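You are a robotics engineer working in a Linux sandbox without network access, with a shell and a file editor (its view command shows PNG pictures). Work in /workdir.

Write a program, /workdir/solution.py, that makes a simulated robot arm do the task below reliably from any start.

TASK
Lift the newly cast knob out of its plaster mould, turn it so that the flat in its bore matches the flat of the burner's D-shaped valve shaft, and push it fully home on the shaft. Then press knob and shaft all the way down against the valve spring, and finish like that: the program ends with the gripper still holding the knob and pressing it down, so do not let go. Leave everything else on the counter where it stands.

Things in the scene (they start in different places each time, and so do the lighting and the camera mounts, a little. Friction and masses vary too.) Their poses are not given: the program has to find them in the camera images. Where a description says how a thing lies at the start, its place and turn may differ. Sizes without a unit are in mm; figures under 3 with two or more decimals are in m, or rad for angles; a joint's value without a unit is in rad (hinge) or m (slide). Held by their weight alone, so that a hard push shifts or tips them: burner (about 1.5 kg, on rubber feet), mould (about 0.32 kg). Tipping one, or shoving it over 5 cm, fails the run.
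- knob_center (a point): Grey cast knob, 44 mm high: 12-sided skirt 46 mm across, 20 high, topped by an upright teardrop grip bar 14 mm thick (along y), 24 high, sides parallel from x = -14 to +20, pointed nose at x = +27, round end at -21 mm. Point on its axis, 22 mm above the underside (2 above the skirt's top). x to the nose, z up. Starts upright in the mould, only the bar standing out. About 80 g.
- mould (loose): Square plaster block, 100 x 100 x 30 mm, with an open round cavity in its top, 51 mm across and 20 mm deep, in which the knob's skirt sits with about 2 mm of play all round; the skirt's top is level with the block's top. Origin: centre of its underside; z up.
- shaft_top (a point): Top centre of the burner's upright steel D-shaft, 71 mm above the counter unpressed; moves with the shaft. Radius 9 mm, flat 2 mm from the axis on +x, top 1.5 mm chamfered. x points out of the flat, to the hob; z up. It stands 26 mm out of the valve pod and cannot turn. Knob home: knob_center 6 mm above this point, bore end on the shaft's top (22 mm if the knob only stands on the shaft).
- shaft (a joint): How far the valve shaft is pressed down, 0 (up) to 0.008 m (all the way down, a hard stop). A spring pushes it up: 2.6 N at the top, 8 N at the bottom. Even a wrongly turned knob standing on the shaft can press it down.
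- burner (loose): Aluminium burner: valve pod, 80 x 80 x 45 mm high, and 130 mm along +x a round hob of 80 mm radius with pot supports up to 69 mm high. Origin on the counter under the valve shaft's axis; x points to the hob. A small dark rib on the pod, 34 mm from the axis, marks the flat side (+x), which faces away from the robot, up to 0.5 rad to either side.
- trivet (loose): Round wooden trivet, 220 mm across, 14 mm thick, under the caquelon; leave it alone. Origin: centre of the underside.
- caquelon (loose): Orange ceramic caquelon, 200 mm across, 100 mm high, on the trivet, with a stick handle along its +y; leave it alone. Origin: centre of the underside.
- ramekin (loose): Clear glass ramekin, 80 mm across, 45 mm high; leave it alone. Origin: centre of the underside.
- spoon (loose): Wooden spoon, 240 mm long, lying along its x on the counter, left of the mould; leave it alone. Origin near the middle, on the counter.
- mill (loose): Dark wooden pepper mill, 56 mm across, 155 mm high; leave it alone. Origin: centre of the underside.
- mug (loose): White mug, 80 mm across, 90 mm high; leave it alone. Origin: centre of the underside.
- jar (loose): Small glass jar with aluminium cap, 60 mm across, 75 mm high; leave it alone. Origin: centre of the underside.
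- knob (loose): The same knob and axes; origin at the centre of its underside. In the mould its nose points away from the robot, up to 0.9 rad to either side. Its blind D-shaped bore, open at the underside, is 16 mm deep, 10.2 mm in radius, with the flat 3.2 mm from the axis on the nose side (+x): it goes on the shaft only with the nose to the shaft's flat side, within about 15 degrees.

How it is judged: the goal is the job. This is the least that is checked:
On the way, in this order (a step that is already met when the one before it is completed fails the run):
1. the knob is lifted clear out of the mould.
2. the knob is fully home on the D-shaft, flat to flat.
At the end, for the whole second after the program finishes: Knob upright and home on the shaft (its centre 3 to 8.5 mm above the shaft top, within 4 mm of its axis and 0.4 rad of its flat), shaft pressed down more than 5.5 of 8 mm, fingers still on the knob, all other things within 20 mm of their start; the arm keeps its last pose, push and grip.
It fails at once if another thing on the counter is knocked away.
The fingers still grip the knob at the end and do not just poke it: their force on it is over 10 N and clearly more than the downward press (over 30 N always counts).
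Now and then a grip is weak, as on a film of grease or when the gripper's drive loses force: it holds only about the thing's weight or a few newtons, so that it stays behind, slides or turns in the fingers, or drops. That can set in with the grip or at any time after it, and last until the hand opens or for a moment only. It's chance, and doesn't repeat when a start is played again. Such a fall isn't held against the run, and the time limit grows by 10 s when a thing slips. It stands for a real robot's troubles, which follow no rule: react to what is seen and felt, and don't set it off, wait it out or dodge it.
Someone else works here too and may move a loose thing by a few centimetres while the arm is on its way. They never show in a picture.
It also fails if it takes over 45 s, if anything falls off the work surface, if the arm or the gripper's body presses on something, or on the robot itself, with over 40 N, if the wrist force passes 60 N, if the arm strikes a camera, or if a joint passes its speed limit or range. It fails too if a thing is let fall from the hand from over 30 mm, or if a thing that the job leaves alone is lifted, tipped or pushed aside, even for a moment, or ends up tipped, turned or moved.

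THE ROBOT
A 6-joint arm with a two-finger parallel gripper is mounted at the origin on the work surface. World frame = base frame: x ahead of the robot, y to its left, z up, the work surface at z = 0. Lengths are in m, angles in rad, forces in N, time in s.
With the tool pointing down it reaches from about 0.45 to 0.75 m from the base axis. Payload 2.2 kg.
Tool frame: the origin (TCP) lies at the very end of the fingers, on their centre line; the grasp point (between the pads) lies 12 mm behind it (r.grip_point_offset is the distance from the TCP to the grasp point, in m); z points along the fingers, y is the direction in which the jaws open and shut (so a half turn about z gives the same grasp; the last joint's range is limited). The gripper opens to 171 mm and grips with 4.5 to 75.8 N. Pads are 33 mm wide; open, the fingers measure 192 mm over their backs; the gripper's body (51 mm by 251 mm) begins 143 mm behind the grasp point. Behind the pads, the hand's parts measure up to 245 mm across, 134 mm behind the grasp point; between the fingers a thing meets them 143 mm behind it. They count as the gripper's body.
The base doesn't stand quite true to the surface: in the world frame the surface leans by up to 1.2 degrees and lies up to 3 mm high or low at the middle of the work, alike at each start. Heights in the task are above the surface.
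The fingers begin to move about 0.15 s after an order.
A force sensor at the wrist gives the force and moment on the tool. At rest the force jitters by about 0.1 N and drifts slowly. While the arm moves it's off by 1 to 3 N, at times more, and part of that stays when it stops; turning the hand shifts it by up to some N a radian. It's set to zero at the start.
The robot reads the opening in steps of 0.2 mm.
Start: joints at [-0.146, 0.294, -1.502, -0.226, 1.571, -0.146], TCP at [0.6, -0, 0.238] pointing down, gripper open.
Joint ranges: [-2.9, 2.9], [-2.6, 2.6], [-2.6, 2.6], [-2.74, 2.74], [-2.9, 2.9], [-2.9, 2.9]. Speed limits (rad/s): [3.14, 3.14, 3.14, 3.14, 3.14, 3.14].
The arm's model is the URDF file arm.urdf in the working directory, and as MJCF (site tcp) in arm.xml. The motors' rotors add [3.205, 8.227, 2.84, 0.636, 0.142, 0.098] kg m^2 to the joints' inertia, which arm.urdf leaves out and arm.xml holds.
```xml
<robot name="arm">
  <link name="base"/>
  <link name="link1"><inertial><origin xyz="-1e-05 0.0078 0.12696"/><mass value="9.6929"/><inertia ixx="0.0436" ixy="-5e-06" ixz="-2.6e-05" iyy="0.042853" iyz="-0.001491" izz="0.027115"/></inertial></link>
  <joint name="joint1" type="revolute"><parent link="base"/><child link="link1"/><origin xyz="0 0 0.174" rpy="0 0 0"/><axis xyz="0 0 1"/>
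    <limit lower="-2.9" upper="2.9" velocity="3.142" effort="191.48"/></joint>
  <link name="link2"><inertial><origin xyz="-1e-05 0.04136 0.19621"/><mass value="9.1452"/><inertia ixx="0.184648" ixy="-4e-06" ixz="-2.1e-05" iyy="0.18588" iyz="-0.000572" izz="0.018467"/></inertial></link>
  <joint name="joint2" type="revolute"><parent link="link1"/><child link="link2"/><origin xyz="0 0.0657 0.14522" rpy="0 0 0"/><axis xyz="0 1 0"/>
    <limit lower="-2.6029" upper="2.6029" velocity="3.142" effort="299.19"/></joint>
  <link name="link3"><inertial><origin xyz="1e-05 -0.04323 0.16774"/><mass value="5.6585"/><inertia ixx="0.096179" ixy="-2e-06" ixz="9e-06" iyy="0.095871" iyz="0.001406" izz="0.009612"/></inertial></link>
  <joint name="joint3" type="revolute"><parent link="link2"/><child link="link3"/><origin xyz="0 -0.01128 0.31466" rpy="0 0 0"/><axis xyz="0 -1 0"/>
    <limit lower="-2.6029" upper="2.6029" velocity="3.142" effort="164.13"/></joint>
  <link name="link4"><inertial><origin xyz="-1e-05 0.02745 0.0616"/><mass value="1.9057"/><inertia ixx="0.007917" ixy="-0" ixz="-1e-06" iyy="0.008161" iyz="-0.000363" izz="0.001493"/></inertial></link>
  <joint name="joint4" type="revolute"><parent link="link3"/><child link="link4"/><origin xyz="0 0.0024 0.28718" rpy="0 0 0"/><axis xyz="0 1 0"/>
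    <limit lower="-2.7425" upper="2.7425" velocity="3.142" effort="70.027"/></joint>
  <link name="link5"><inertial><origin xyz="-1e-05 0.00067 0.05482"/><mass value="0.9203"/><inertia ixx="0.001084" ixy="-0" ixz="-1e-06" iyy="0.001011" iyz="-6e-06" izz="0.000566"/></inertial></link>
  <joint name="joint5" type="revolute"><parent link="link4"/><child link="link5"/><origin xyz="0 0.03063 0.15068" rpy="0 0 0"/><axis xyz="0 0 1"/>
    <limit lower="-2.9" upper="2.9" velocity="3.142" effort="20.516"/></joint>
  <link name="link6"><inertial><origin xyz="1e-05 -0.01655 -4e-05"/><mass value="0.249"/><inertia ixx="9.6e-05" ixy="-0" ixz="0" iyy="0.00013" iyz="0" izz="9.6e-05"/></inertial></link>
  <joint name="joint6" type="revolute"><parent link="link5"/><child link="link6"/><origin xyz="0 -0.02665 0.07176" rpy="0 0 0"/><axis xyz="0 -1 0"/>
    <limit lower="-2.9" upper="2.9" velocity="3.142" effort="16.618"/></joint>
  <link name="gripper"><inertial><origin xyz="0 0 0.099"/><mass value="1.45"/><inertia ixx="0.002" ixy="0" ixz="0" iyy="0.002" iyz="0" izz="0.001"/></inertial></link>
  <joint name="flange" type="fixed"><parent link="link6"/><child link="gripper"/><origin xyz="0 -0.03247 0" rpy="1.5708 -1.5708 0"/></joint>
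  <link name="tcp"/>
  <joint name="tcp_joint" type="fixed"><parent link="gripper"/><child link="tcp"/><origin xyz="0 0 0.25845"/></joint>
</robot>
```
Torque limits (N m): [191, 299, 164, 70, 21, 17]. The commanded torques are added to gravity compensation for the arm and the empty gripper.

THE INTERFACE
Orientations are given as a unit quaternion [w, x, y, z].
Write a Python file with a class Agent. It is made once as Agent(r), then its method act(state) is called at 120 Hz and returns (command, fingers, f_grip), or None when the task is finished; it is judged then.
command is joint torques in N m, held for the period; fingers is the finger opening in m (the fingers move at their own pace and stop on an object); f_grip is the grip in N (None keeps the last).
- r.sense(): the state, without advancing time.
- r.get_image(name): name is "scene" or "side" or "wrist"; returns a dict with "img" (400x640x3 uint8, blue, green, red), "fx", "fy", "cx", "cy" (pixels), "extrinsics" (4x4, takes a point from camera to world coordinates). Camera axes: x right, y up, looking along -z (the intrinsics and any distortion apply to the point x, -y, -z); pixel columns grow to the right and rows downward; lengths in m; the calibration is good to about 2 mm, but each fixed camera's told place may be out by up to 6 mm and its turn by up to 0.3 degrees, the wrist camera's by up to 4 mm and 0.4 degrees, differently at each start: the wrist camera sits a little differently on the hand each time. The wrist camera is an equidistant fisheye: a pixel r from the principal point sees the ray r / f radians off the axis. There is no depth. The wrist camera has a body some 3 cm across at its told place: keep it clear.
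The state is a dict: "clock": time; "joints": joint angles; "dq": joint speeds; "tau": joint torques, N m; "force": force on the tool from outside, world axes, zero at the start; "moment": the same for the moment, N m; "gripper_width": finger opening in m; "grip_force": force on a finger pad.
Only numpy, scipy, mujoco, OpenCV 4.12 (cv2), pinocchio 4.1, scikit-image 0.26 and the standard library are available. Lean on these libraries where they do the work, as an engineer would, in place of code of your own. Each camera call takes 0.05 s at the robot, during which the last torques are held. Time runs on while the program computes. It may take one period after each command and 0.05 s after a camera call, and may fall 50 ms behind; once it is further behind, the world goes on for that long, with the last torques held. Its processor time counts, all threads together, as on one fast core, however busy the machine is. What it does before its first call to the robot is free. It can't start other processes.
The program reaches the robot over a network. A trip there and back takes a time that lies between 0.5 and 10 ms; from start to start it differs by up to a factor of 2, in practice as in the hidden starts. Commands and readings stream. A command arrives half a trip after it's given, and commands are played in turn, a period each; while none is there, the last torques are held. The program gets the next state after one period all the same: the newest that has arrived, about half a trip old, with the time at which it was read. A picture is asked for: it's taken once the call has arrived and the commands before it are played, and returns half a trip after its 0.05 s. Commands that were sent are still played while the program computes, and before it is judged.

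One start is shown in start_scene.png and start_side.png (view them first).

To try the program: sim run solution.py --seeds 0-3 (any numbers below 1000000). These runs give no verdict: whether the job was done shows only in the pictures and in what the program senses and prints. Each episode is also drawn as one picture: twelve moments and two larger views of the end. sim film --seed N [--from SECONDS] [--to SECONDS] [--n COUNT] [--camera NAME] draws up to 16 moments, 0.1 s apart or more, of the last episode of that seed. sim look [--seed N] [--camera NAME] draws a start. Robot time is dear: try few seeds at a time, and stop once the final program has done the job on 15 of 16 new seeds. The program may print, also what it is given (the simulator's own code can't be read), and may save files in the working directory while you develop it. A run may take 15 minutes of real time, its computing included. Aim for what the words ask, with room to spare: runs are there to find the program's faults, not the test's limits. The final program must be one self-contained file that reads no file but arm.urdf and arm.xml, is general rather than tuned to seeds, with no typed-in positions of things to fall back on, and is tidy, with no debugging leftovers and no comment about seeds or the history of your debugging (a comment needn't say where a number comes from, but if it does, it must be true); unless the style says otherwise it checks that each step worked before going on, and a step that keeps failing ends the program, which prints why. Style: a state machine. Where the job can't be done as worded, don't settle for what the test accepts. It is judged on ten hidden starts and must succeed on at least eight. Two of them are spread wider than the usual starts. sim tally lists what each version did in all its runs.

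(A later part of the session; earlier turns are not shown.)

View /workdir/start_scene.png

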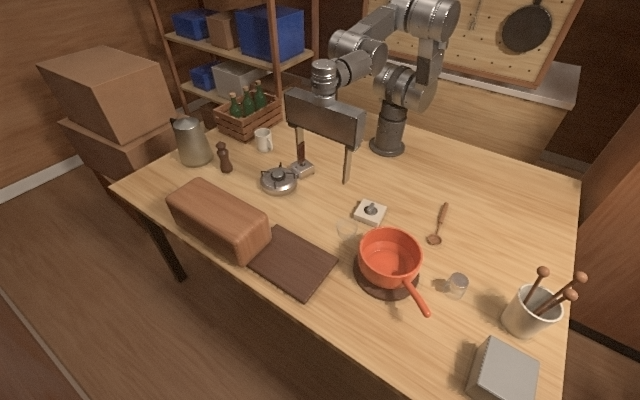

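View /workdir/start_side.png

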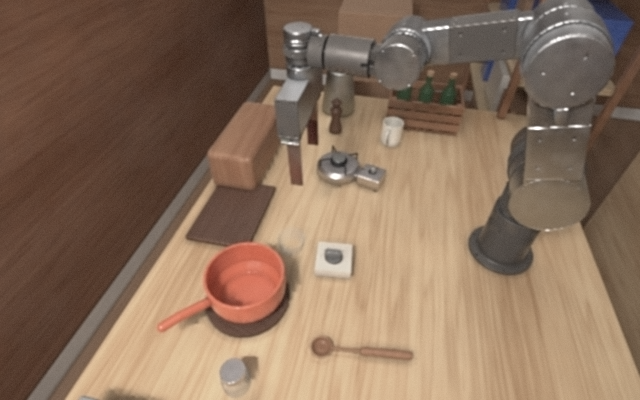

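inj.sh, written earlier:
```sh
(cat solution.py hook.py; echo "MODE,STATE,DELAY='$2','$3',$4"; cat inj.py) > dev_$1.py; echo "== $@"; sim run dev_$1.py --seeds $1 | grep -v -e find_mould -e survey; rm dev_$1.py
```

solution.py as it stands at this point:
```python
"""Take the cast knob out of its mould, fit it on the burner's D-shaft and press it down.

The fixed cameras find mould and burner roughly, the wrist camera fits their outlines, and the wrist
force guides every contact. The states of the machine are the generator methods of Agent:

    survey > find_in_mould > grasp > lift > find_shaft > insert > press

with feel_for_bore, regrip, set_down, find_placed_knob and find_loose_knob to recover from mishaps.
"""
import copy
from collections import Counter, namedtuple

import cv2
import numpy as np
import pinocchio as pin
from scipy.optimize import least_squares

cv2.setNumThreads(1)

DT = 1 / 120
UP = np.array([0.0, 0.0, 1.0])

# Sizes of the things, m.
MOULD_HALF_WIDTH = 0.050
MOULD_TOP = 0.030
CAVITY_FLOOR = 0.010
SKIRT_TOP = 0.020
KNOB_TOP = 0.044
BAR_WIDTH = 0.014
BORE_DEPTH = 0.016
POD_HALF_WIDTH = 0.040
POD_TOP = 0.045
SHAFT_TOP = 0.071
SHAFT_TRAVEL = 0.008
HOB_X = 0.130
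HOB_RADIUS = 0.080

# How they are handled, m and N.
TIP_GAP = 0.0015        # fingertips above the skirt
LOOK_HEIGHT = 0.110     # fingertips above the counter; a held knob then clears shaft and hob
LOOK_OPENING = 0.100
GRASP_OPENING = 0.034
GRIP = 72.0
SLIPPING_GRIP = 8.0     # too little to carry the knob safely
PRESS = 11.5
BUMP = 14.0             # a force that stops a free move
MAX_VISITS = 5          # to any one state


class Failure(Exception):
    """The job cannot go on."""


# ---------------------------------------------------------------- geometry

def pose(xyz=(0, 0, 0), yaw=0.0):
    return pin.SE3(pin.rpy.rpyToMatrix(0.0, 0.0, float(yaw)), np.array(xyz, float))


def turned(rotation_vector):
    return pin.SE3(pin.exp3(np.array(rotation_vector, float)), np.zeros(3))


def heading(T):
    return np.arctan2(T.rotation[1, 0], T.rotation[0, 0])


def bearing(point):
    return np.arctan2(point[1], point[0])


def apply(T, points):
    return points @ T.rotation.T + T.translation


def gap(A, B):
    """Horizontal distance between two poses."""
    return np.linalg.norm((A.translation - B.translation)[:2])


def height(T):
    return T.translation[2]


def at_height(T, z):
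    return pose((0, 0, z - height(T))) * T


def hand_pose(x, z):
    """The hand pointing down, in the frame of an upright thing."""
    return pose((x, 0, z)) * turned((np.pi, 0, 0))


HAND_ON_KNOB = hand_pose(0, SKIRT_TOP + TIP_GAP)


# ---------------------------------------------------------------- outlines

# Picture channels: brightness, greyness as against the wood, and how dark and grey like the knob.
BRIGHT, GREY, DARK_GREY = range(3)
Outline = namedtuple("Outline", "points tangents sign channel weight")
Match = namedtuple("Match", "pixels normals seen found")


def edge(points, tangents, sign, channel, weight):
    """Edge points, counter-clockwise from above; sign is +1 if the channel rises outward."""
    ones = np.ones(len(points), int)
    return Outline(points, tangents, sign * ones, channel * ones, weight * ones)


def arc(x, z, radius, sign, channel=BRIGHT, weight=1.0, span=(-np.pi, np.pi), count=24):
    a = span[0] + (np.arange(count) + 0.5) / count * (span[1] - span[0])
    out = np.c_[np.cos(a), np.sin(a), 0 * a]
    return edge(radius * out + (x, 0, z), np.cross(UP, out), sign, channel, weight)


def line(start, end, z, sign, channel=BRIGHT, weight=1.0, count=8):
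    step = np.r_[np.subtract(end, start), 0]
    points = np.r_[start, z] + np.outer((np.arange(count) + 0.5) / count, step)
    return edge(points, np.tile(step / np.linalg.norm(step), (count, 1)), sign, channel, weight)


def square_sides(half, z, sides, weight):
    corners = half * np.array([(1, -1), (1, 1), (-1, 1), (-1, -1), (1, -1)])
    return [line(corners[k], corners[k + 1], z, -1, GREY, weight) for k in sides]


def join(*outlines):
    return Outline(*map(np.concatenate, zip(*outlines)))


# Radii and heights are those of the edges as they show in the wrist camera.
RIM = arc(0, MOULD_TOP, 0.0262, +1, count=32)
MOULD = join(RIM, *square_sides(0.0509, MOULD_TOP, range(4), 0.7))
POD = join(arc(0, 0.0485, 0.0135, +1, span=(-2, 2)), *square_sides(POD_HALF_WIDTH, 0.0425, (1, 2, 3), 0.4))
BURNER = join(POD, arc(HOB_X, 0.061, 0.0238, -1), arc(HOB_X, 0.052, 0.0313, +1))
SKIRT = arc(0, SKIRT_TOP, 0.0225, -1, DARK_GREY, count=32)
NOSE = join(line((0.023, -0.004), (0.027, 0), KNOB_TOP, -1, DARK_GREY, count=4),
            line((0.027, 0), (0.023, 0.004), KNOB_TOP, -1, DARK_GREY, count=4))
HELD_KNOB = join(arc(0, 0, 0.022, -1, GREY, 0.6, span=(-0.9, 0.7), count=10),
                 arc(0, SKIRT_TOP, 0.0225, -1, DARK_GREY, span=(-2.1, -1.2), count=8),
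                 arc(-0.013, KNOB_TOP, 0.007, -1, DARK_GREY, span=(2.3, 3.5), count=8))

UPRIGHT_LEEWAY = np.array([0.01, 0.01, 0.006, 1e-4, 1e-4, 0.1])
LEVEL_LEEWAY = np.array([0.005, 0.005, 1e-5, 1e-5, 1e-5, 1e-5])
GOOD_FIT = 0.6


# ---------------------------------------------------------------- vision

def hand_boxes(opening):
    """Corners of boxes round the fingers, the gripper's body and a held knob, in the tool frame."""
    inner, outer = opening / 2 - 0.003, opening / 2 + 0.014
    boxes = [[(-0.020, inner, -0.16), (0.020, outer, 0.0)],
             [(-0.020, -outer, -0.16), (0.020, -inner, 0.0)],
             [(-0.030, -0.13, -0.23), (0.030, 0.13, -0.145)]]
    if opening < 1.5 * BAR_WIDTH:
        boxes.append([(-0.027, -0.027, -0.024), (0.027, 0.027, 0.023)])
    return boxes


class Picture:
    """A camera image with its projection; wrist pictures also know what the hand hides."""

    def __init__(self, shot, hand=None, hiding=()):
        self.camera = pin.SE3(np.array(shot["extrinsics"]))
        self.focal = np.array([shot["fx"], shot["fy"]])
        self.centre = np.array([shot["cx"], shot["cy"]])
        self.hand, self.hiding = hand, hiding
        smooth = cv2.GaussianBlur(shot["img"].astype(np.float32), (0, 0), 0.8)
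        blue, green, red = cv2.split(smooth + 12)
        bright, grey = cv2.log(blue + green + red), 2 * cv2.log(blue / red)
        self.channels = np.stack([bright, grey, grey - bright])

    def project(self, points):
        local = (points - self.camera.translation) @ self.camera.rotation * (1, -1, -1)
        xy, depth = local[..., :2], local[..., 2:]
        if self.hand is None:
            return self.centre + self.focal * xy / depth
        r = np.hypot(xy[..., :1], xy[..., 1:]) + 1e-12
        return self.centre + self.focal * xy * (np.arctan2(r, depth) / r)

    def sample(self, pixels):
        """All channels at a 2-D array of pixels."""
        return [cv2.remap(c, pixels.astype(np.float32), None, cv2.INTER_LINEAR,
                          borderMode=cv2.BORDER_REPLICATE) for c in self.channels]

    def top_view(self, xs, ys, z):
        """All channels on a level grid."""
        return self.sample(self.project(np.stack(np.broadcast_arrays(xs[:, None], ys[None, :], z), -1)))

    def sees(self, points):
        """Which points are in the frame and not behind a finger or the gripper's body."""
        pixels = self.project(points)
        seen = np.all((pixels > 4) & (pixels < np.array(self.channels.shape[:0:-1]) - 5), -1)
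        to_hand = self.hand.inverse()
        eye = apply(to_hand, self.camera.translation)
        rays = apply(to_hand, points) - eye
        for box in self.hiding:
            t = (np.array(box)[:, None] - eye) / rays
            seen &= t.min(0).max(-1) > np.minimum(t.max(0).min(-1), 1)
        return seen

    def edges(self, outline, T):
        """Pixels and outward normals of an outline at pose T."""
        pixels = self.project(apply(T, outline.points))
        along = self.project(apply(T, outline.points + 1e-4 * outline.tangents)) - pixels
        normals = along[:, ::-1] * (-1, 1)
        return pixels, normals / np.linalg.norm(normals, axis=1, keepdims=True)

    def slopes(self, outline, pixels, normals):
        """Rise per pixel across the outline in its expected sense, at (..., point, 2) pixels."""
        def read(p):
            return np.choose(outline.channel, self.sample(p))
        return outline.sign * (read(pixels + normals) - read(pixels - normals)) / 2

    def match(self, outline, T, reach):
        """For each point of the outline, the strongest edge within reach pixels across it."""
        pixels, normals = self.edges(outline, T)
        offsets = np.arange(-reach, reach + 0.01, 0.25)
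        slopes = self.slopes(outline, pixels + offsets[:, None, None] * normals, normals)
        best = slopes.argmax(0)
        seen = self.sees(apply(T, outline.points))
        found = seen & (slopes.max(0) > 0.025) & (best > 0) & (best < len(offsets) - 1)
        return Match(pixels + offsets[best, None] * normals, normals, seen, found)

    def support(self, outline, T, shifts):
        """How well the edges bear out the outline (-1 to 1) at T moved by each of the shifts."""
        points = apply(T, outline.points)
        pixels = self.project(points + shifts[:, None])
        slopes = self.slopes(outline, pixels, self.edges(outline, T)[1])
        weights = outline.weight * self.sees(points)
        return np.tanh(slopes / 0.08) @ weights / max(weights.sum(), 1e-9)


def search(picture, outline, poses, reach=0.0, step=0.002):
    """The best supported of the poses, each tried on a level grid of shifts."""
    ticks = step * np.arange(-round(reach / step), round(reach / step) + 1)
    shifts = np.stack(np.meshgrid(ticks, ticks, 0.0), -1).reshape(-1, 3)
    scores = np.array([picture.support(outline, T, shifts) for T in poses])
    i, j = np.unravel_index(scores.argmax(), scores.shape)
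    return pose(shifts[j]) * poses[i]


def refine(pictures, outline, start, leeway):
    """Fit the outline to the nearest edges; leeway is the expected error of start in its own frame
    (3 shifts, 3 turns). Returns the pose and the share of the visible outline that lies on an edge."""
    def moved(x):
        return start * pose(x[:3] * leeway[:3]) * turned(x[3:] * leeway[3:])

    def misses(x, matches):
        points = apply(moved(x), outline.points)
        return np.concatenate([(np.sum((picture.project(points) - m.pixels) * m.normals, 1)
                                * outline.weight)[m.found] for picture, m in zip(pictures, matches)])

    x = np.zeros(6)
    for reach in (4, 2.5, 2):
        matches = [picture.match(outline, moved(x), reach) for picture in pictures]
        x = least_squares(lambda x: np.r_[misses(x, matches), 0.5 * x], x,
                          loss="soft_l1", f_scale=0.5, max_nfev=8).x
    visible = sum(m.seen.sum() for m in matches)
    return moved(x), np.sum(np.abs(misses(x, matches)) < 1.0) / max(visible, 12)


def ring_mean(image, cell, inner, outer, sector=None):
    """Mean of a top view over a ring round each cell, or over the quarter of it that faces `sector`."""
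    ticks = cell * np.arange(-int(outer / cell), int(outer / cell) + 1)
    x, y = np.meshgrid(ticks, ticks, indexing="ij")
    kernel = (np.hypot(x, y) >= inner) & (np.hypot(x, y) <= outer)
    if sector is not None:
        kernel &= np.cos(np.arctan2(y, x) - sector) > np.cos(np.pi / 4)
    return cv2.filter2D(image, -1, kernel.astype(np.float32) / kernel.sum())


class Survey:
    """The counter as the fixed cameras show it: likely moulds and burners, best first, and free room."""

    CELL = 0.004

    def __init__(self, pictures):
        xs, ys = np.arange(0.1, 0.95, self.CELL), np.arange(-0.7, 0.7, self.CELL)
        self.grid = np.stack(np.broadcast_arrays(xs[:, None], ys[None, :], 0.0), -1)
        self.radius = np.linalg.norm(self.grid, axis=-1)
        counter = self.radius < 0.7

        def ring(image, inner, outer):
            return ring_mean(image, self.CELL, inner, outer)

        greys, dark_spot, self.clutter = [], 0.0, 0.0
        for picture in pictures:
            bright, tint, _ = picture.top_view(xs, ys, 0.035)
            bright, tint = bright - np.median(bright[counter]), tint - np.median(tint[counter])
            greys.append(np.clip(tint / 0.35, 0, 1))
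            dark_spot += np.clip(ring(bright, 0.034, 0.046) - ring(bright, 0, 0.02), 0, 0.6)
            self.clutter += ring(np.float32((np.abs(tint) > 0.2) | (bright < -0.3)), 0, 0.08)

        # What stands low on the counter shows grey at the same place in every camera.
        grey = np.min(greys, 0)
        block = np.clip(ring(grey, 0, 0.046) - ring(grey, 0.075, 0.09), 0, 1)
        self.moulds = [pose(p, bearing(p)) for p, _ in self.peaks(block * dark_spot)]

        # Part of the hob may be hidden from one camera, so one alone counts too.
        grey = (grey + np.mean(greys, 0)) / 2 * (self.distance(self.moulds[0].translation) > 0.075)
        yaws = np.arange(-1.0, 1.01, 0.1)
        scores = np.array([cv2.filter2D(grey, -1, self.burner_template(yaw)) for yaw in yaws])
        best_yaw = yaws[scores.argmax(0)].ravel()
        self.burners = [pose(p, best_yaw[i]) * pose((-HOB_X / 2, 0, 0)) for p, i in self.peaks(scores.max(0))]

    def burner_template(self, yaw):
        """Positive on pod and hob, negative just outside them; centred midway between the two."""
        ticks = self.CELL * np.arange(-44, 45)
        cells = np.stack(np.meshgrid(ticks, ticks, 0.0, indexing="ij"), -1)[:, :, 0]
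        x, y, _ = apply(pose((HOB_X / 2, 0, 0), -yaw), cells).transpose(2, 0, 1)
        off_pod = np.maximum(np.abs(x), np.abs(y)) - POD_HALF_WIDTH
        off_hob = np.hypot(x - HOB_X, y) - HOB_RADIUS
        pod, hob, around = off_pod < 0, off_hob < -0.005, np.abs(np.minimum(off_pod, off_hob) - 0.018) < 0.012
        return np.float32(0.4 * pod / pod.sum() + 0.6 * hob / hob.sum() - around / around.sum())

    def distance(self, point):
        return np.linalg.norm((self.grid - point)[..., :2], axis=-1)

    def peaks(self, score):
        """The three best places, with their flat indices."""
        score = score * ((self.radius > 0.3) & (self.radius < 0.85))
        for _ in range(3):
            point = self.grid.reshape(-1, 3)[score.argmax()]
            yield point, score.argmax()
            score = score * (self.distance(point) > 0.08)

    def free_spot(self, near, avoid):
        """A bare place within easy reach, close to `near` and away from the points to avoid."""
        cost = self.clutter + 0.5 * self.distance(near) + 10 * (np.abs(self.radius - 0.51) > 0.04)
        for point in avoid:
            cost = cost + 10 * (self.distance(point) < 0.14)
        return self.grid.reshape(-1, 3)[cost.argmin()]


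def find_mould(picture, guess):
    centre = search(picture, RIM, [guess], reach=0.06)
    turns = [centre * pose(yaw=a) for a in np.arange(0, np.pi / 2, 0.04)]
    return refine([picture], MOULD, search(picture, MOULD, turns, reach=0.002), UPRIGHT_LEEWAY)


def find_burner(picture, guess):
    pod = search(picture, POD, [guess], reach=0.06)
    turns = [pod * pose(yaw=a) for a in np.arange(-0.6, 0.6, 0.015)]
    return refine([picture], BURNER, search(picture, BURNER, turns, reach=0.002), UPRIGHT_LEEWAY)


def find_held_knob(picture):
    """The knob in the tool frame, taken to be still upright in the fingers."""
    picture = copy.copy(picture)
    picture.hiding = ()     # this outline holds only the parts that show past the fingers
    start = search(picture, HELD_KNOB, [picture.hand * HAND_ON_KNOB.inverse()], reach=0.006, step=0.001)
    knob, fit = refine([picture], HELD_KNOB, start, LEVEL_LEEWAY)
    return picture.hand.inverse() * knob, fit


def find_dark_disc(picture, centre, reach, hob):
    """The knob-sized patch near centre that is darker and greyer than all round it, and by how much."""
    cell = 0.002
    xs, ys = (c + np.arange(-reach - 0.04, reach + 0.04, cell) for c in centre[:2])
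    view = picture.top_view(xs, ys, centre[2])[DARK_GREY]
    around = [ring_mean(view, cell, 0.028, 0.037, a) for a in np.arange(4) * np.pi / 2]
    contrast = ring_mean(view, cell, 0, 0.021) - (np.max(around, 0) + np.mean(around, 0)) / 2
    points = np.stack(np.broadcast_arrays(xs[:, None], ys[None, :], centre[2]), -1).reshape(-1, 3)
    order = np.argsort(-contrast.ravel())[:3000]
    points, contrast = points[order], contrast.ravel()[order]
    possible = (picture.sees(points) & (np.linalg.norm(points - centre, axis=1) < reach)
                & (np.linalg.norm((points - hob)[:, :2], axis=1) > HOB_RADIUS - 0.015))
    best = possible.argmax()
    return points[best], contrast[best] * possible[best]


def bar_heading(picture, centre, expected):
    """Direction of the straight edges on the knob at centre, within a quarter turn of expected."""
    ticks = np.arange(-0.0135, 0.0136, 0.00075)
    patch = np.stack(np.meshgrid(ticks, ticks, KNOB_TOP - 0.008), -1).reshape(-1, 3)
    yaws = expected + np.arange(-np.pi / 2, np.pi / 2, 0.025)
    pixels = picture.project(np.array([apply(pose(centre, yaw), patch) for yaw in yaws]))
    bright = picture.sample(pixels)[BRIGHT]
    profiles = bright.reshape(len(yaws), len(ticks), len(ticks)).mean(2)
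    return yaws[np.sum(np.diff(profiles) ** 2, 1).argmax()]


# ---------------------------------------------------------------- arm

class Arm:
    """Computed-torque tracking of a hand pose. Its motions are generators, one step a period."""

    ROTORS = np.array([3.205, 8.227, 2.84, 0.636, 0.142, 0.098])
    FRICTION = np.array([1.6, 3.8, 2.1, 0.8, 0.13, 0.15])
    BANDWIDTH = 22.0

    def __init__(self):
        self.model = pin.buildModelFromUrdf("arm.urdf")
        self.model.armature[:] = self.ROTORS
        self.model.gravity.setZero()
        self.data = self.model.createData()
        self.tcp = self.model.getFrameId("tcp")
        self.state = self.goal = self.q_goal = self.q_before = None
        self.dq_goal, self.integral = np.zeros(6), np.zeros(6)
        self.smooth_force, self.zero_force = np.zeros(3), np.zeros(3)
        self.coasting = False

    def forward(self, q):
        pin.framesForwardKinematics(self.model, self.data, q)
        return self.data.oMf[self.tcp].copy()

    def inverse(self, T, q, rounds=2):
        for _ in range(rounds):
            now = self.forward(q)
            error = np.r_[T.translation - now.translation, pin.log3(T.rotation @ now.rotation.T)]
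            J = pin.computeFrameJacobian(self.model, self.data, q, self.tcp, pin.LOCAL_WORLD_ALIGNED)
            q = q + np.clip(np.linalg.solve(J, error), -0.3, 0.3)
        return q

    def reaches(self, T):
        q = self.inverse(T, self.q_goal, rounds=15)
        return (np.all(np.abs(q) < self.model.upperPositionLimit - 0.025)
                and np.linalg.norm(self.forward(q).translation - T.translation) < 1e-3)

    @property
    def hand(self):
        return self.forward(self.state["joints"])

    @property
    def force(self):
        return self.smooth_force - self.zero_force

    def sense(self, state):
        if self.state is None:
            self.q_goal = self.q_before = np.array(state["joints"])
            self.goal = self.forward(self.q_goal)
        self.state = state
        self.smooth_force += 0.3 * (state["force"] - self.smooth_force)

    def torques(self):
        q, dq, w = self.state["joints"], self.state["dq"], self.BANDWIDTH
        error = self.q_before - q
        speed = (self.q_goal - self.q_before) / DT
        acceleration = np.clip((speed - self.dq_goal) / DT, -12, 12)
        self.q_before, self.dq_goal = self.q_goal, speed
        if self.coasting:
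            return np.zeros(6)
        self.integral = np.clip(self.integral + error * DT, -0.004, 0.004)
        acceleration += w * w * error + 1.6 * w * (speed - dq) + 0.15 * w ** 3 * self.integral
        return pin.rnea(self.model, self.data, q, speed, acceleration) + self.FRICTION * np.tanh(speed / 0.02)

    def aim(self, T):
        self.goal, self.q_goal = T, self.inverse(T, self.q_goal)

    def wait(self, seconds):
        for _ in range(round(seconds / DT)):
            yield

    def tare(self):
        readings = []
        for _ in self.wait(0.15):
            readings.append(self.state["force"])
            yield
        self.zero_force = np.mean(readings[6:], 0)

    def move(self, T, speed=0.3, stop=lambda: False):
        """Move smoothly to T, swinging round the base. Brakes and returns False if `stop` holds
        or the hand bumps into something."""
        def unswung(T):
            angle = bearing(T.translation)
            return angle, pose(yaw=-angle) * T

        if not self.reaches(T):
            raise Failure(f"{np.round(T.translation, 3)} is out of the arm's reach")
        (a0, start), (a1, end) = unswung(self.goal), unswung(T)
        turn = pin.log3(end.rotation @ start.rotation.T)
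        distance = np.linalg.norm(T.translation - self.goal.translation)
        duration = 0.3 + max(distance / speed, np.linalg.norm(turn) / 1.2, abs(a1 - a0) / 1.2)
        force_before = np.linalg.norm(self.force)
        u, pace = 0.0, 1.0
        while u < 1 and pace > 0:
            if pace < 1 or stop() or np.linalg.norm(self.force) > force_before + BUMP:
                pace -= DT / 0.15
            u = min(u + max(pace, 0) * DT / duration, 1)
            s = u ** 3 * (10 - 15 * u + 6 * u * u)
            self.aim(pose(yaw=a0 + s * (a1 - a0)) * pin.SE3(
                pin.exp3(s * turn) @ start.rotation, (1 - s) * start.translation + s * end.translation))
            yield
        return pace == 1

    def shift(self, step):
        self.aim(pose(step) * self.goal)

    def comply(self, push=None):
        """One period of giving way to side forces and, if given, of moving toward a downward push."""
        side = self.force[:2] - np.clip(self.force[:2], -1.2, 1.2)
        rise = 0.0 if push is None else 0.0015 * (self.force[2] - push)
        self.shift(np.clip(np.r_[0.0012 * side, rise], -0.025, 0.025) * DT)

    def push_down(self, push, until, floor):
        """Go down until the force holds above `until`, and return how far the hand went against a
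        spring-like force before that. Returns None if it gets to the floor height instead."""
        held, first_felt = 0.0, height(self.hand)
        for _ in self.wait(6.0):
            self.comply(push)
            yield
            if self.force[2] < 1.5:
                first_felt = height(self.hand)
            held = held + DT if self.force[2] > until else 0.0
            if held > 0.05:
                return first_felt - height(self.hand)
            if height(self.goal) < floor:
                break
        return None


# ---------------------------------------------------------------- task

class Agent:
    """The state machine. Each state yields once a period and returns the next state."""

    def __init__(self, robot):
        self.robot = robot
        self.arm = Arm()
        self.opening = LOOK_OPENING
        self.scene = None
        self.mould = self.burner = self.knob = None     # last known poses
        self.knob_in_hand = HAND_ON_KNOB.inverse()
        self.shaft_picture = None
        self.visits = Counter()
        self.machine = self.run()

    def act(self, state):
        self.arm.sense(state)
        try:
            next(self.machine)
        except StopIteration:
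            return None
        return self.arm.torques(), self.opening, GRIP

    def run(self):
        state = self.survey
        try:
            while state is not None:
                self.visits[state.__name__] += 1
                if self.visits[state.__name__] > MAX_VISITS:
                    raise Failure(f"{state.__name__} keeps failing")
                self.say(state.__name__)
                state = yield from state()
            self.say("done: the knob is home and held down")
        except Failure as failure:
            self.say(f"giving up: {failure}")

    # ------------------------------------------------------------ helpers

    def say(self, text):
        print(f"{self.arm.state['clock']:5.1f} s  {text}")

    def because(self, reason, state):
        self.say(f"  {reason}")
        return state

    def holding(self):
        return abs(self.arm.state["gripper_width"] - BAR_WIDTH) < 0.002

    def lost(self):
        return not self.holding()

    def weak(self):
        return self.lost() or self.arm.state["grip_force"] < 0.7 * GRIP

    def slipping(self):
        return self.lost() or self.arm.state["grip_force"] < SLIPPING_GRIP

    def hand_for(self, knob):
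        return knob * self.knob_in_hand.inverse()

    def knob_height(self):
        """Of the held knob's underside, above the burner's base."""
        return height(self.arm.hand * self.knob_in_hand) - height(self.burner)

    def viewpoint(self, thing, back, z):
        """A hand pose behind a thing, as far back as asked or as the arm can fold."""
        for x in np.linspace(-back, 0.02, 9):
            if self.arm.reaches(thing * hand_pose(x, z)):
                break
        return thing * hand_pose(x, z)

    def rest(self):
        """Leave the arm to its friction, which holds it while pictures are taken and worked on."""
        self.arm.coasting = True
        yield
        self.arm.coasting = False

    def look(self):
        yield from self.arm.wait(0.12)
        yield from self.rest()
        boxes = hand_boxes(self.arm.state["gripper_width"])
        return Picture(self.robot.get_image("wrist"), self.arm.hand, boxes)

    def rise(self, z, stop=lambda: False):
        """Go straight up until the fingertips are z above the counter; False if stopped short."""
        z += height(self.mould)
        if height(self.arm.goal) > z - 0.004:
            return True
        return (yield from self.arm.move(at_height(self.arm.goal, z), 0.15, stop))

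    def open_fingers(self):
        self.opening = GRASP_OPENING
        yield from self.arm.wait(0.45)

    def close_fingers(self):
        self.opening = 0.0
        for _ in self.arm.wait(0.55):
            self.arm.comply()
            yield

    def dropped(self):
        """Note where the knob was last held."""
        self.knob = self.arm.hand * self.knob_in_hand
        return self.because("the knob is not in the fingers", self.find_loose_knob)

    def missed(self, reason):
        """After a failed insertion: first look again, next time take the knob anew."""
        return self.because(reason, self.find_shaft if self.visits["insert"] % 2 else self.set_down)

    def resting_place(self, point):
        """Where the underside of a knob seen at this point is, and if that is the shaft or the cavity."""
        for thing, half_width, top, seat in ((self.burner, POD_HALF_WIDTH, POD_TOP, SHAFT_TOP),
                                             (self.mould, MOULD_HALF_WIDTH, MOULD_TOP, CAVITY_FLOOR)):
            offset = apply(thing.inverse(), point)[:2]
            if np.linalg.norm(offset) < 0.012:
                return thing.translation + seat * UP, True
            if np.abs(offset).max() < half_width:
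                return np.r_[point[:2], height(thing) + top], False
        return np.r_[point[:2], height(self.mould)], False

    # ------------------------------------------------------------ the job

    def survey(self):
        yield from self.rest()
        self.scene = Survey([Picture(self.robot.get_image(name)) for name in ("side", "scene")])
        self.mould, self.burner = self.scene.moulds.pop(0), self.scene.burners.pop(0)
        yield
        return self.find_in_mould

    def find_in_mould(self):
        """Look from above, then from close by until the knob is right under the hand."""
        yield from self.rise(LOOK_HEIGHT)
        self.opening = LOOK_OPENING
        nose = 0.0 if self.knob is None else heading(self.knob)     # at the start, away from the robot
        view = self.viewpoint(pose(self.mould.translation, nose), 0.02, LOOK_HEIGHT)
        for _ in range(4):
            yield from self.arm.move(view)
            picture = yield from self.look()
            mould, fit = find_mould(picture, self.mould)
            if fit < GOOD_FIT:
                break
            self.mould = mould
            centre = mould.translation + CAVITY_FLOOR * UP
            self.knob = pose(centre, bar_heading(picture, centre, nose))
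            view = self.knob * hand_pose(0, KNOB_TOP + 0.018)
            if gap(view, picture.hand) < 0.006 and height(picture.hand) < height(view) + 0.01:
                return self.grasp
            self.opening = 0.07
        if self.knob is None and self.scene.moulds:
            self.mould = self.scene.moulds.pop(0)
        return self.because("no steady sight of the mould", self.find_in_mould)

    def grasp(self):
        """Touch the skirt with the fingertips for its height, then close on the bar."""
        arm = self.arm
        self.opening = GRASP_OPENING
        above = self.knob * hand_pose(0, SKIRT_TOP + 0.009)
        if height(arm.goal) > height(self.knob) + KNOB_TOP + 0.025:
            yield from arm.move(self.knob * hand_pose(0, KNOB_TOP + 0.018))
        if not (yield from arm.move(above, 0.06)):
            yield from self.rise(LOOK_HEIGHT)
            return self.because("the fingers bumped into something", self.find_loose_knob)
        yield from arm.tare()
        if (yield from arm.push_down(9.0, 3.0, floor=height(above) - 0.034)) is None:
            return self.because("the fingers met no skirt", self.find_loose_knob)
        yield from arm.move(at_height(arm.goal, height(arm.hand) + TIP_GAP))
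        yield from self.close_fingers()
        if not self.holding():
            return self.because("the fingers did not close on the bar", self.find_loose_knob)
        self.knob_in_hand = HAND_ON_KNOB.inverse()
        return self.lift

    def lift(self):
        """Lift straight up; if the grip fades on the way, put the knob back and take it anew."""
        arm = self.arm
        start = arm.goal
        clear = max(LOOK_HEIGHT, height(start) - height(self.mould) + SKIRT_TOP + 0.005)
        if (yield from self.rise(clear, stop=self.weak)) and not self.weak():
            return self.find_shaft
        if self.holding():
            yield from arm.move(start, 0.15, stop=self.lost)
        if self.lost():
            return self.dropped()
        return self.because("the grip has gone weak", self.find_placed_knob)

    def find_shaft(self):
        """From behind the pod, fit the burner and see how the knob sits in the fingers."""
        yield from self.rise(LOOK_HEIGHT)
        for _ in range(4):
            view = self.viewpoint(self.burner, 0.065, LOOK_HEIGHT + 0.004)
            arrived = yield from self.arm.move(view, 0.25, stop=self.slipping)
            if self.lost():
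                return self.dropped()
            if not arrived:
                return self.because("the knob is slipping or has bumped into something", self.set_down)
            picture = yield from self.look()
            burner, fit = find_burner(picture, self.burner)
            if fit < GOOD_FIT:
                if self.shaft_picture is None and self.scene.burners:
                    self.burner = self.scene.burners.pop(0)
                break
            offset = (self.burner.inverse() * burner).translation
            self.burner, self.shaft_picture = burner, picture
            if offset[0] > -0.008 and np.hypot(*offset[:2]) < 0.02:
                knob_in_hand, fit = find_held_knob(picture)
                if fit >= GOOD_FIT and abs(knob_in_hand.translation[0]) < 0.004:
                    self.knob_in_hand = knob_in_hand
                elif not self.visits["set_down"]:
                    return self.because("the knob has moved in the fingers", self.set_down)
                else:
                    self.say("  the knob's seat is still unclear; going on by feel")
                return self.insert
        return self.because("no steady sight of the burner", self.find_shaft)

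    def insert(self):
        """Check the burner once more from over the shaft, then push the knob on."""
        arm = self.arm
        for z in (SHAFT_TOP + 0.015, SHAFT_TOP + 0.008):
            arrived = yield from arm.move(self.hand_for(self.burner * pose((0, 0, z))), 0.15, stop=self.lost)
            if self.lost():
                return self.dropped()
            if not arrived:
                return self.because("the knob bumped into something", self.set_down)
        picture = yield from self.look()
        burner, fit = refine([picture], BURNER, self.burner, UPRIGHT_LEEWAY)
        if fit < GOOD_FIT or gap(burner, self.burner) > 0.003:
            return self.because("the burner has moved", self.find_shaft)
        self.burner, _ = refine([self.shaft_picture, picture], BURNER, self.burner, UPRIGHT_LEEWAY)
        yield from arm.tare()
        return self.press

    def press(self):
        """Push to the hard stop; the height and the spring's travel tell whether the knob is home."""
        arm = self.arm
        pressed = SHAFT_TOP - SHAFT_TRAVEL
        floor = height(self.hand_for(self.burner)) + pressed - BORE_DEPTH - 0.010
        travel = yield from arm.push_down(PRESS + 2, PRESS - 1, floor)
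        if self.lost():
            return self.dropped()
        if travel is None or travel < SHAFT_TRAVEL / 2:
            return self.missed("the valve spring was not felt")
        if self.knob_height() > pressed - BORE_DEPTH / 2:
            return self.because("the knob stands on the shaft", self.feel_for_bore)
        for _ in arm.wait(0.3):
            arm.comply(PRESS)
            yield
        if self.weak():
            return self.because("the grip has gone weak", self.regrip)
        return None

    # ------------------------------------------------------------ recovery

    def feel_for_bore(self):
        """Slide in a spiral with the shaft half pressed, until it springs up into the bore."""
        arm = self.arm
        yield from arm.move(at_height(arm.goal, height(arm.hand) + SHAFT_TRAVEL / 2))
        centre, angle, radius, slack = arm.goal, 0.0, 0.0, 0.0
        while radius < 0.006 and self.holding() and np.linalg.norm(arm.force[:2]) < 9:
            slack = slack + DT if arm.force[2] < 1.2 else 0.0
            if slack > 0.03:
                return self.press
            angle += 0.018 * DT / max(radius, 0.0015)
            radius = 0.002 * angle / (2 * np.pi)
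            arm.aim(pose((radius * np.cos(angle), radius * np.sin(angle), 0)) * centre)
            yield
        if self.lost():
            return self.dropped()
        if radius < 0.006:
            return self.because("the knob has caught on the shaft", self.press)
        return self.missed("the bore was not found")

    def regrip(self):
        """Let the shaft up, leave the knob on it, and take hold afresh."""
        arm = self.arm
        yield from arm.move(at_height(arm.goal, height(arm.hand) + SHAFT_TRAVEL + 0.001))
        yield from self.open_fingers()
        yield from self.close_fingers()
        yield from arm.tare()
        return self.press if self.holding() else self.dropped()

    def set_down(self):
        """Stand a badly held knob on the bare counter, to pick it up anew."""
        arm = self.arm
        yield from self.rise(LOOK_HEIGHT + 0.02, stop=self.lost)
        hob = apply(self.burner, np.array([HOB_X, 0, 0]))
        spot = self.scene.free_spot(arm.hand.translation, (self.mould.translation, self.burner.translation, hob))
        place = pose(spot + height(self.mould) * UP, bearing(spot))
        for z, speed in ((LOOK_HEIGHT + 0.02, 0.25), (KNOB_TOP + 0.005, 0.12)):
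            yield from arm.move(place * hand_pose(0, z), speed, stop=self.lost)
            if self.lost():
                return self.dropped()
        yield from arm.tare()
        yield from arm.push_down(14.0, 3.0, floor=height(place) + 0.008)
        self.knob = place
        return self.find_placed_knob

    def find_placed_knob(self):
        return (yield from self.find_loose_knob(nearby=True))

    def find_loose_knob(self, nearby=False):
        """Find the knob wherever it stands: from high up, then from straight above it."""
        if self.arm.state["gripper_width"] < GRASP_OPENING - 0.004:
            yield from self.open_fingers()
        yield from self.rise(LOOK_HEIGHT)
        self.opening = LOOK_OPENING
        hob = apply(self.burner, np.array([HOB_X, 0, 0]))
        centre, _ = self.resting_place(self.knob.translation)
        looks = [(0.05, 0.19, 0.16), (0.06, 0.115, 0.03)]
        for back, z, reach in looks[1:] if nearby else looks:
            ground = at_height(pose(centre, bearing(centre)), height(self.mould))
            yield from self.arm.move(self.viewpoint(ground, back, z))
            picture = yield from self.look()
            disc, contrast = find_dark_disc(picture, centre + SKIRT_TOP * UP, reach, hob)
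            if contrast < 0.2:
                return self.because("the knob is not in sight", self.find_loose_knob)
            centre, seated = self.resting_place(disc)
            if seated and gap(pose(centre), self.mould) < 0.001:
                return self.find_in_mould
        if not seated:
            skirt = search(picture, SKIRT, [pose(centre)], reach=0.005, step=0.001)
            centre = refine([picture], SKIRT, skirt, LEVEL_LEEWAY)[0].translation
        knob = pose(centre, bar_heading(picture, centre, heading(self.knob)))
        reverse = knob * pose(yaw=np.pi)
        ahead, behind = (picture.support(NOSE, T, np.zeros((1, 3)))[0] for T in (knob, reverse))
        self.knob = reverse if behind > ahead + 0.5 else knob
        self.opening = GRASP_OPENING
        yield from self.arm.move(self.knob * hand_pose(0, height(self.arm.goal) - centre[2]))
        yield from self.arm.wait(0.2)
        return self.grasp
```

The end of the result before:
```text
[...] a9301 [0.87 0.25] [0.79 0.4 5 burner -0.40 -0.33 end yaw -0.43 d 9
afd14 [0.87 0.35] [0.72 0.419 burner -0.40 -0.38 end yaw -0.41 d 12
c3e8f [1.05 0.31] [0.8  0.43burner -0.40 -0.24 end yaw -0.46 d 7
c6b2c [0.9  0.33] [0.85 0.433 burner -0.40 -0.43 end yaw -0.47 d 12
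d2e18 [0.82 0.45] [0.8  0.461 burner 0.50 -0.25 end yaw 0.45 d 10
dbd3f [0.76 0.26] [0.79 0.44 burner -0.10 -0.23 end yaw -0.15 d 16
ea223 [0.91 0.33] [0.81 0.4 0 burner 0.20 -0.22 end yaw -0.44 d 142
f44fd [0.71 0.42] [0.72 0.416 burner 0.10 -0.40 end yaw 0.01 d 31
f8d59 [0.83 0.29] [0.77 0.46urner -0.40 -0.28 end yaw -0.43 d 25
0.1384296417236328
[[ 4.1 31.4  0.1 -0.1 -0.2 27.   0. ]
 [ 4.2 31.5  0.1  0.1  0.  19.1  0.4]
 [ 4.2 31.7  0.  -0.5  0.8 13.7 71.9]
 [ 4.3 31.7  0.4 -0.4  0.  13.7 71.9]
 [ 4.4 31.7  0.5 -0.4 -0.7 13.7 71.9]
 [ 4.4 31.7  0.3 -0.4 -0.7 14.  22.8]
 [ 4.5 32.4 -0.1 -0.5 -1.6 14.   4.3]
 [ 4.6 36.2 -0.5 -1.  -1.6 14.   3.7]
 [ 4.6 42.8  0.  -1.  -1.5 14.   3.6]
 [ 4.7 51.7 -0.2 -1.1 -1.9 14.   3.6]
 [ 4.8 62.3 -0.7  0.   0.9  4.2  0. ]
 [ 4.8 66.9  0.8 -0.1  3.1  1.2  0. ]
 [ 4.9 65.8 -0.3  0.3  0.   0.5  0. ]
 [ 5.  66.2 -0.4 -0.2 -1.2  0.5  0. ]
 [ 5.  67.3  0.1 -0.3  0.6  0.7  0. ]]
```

```bash
cd /workdir; python3 - <<'E'
s=open('solution.py').read()
def rep(a,b):
    global s
    assert a in s,a
    s=s.replace(a,b)
rep('''        if self.holding():
            yield from arm.move(start, 0.15, stop=self.lost)
        if self.lost():
            return self.dropped()
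        return self.because("the grip has gone weak", self.find_placed_knob)
''','''        if self.holding() and height(arm.goal) > height(start) + 0.02:
            yield from arm.move(at_height(start, height(start) + 0.015), 0.1, stop=self.lost)
        if self.holding():
            yield from arm.push_down(14.0, 3.0, floor=height(start))
        if self.lost():
            return self.dropped()
        yield from self.open_fingers()
        return self.because("the grip went weak, so the knob was put back", self.grasp)
''')
rep('''            if pace < 1 or stop() or np.linalg.norm(self.force) > force_before + BUMP:
''','''            if np.linalg.norm(self.force) > force_before + BUMP:
                self.halt()
                return False
            if pace < 1 or stop():
''')
rep('''Brakes and returns False if `stop` holds
        or the hand bumps into something.''','''Stops short and returns False if `stop`
        holds or the hand bumps into something.''')
rep('''        if self.state is None:
            self.q_goal = self.q_before = np.array(state["joints"])
            self.goal = self.forward(self.q_goal)
        self.state = state
''','''        self.state = state
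        if self.goal is None:
            self.halt()
''')
rep('''    def aim(self''','''    def halt(self):
        """Aim for where the arm is now."""
        self.q_goal = self.q_before = np.array(self.state["joints"])
        self.goal, self.dq_goal = self.forward(self.q_goal), np.zeros(6)

    def aim(self''')
rep('''    def shift(self, step):
        self.aim(pose(step) * self.goal)

''','')
rep("self.shift(np.clip(np.r_[0.0012 * side, rise], -0.025, 0.025) * DT)","self.aim(pose(np.clip(np.r_[0.0012 * side, rise], -0.025, 0.025) * DT) * self.goal)")
open('solution.py','w').write(s)
s=open('inj.py').read()
s=s.replace("        return o","        if o and MODE=='low' and s.t0 and st['clock']>s.t0 and not s.over:\n            s.over=o[1]>0; return o[0],o[1],6.\n        return o").replace("t0=None","t0=None; over=False")
open('inj.py','w').write(s)
E
sh inj.sh 26 low lift 0.2; sh inj.sh 27 low find_shaft 0.5; sh inj.sh 23 drop insert 0.9; sh inj.sh 28 drop find_shaft 0.5; sh inj.sh 29 drop lift 0.3
```

```text
== 26 low lift 0.2
seed 26: ran (24.87 s, 0.1 s of it while the program computed)
  peaks (forces smoothed over 0.04 s; joint_speed as a share of its limit): {'wrist_N': 30.75, 'joint_speed': 0.46}
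  printed:
      0.2 s  find_in_mould
      2.6 s  grasp
             push 0.0 [529.3 302.1  32.3] [-2.1 -1.6  6. ] 3
      5.2 s  lift
             push None [528.7 301.8  33.8] [-0.  -0.5 -0.7] 6
      6.9 s    the grip went weak, so the knob was put back
      6.9 s  grasp
             push 0.0 [529.4 302.2  32.3] [-2.2 -1.3  6.2] 3
      9.1 s  lift
             push None [529.  302.   34.3] [-0.1  0.3  0.8] 3
      9.7 s    the grip went weak, so the knob was put back
      9.7 s  grasp
             push 0.0 [529.3 302.2  32.3] [-2.2 -0.8  6.2] 3
     11.9 s  lift
             push None [528.7 301.9  33.7] [ 0.   0.5 -0.4] 25
     14.8 s    the grip went weak, so the knob was put back
     14.8 s  grasp
             push 0.1 [529.4 302.2  32.3] [-1.9 -1.2  6.2] 3
     17.0 s  lift
     17.8 s  find_shaft
             find_burner [490.7 -80.4  -2.7] 0.94
             find_held_knob [ 3.  -1.7 21.5] 0.96
     19.9 s  insert
     21.3 s  press
             push 7.9 [489.1 -83.   65.5] [-2.1  0.5 12.4] 72
             knob in burner [ 0.9 -0.4 45.4]
     23.6 s  done: the knob is home and held down
    data/r_b8485.pk
seed 26 drawn, picture: /workdir/pics/film_41_26.png
1 run
== 27 low find_shaft 0.5
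seed 27: ran (25.83 s, 0.1 s of it while the program computed)
  peaks (forces smoothed over 0.04 s; joint_speed as a share of its limit): {'wrist_N': 27.06, 'joint_speed': 0.55}; upsets: ['burner was moved 32 mm at 19.2 s']
  printed:
      0.2 s  find_in_mould
      3.0 s  grasp
             push 0.1 [556.  393.   33.5] [-2.1 -1.6  4.4] 3
      5.6 s  lift
      6.4 s  find_shaft
      7.0 s    the knob is slipping or has bumped into something
      7.0 s  set_down
             push 0.2 [480.9 268.2  23.1] [-1.  -0.4  4.3] 6
     11.2 s  find_placed_knob
             find_dark_disc [482.  260.   22.6] 0.98
     14.0 s  grasp
             push 0.0 [482.1 264.9  21.6] [-1.1 -0.7  3.5] 2
     17.1 s  lift
     18.0 s  find_shaft
             find_burner [ 397.  -242.    -5.8] 0.86
             find_burner [ 397.  -241.5  -11.6] 0.86
             find_held_knob [ 1.2  2.4 21.5] 0.96
     21.1 s  insert
     22.6 s  press
             push 7.8 [ 396.8 -239.3   63.3] [-2.4  2.4 12.8] 72
             knob in burner [ 0.7 -0.  48.8]
     24.5 s  done: the knob is home and held down
    data/r_81c21.pk
seed 27 drawn, picture: /workdir/pics/film_42_27.png
1 run
== 23 drop insert 0.9
seed 23: ran (23.39 s, 0.08 s of it while the program computed)
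  peaks (forces smoothed over 0.04 s; joint_speed as a share of its limit): {'wrist_N': 36.01, 'joint_speed': 0.35}; upsets: ['burner was moved 27 mm at 7.0 s']
  printed:
      0.2 s  find_in_mould
      2.4 s  grasp
             push 0.1 [519.5 269.2  31.8] [-2.5 -1.6  6. ] 3
      5.3 s  lift
      6.1 s  find_shaft
             find_burner [ 509.1 -141.8   -5.8] 0.87
             find_burner [ 508.8 -142.1   -3.9] 0.88
             find_held_knob [-0.6 -0.1 21.5] 0.92
      8.8 s  insert
     10.0 s    the knob is not in the fingers
     10.0 s  find_loose_knob
             find_dark_disc [ 508.8 -148.1   87.1] 0.44
             find_dark_disc [ 506.8 -148.1   87.1] 0.48
     13.1 s  grasp
             push 3.6 [ 508.7 -142.    68.2] [-1.8  1.4  3.5] 2
     17.0 s  lift
     17.6 s  find_shaft
             find_burner [ 508.8 -142.    -4.3] 0.87
             find_held_knob [-1.3  0.  21.5] 0.85
     18.3 s  insert
     19.8 s  press
             push 8.1 [ 509.6 -142.2   63.4] [-2.7  2.2 11.1] 74
             knob in burner [-0.6  0.4 43.4]
     22.1 s  done: the knob is home and held down
    data/r_3ab15.pk
seed 23 drawn, picture: /workdir/pics/film_43_23.png
1 run
== 28 drop find_shaft 0.5
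seed 28: ran (23.46 s, 0.09 s of it while the program computed)
  peaks (forces smoothed over 0.04 s; joint_speed as a share of its limit): {'wrist_N': 30.84, 'joint_speed': 0.46}
  printed:
      0.2 s  find_in_mould
      2.8 s  grasp
             push 0.0 [492.4 298.   32.2] [-2.1 -1.2  4. ] 3
      5.2 s  lift
      6.0 s  find_shaft
      6.9 s    the knob is not in the fingers
      6.9 s  find_loose_knob
             find_dark_disc [528.2 104.8  19.4] 0.9
             find_dark_disc [530.2 102.8  19.4] 0.95
      9.8 s  grasp
             push -0.0 [529.5 106.7  19.6] [-1.3  0.   3.4] 2
     12.8 s  lift
             push None [529.3 106.7  21.4] [-0.1  0.2  0.8] 7
     14.0 s    the grip went weak, so the knob was put back
     14.0 s  grasp
             push -0.0 [529.7 106.7  19.6] [-0.9  0.3  3.7] 2
     16.2 s  lift
     17.1 s  find_shaft
             find_burner [ 472.7 -152.3   -7.5] 0.87
             find_held_knob [ 1.6 -2.1 21.5] 0.88
     18.6 s  insert
     20.1 s  press
             push 8.0 [ 471.  -153.7   64.6] [-2.4  0.9 10.9] 72
             knob in burner [ 0.7  0.2 48.1]
     22.2 s  done: the knob is home and held down
    data/r_4605c.pk
seed 28 drawn, picture: /workdir/pics/film_44_28.png
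1 run
== 29 drop lift 0.3
seed 29: ran (16.0 s, 0.07 s of it while the program computed)
  peaks (forces smoothed over 0.04 s; joint_speed as a share of its limit): {'wrist_N': 28.49, 'joint_speed': 0.32}
  printed:
      0.2 s  find_in_mould
      2.3 s  grasp
             push 0.0 [443.6 252.8  31.5] [-2.1 -1.4  4.7] 3
      5.0 s  lift
             push None [443.7 252.8  33.6] [0.2 0.  1.8] 2
      5.7 s    the grip went weak, so the knob was put back
      5.7 s  grasp
             push 0.0 [443.6 252.8  31.5] [-2.2 -1.2  4.4] 3
      7.9 s  lift
      8.7 s  find_shaft
             find_burner [ 357.8 -248.4   -7.2] 0.86
             find_held_knob [-0.4 -0.5 21.5] 0.92
     11.1 s  insert
     12.6 s  press
             push 7.7 [ 358.6 -249.5   63.1] [-2.2  1.8 11.3] 72
             knob in burner [ 0.9 -0.3 44.6]
     14.7 s  done: the knob is home and held down
    data/r_87c81.pk
seed 29 drawn, picture: /workdir/pics/film_45_29.png
1 run
```

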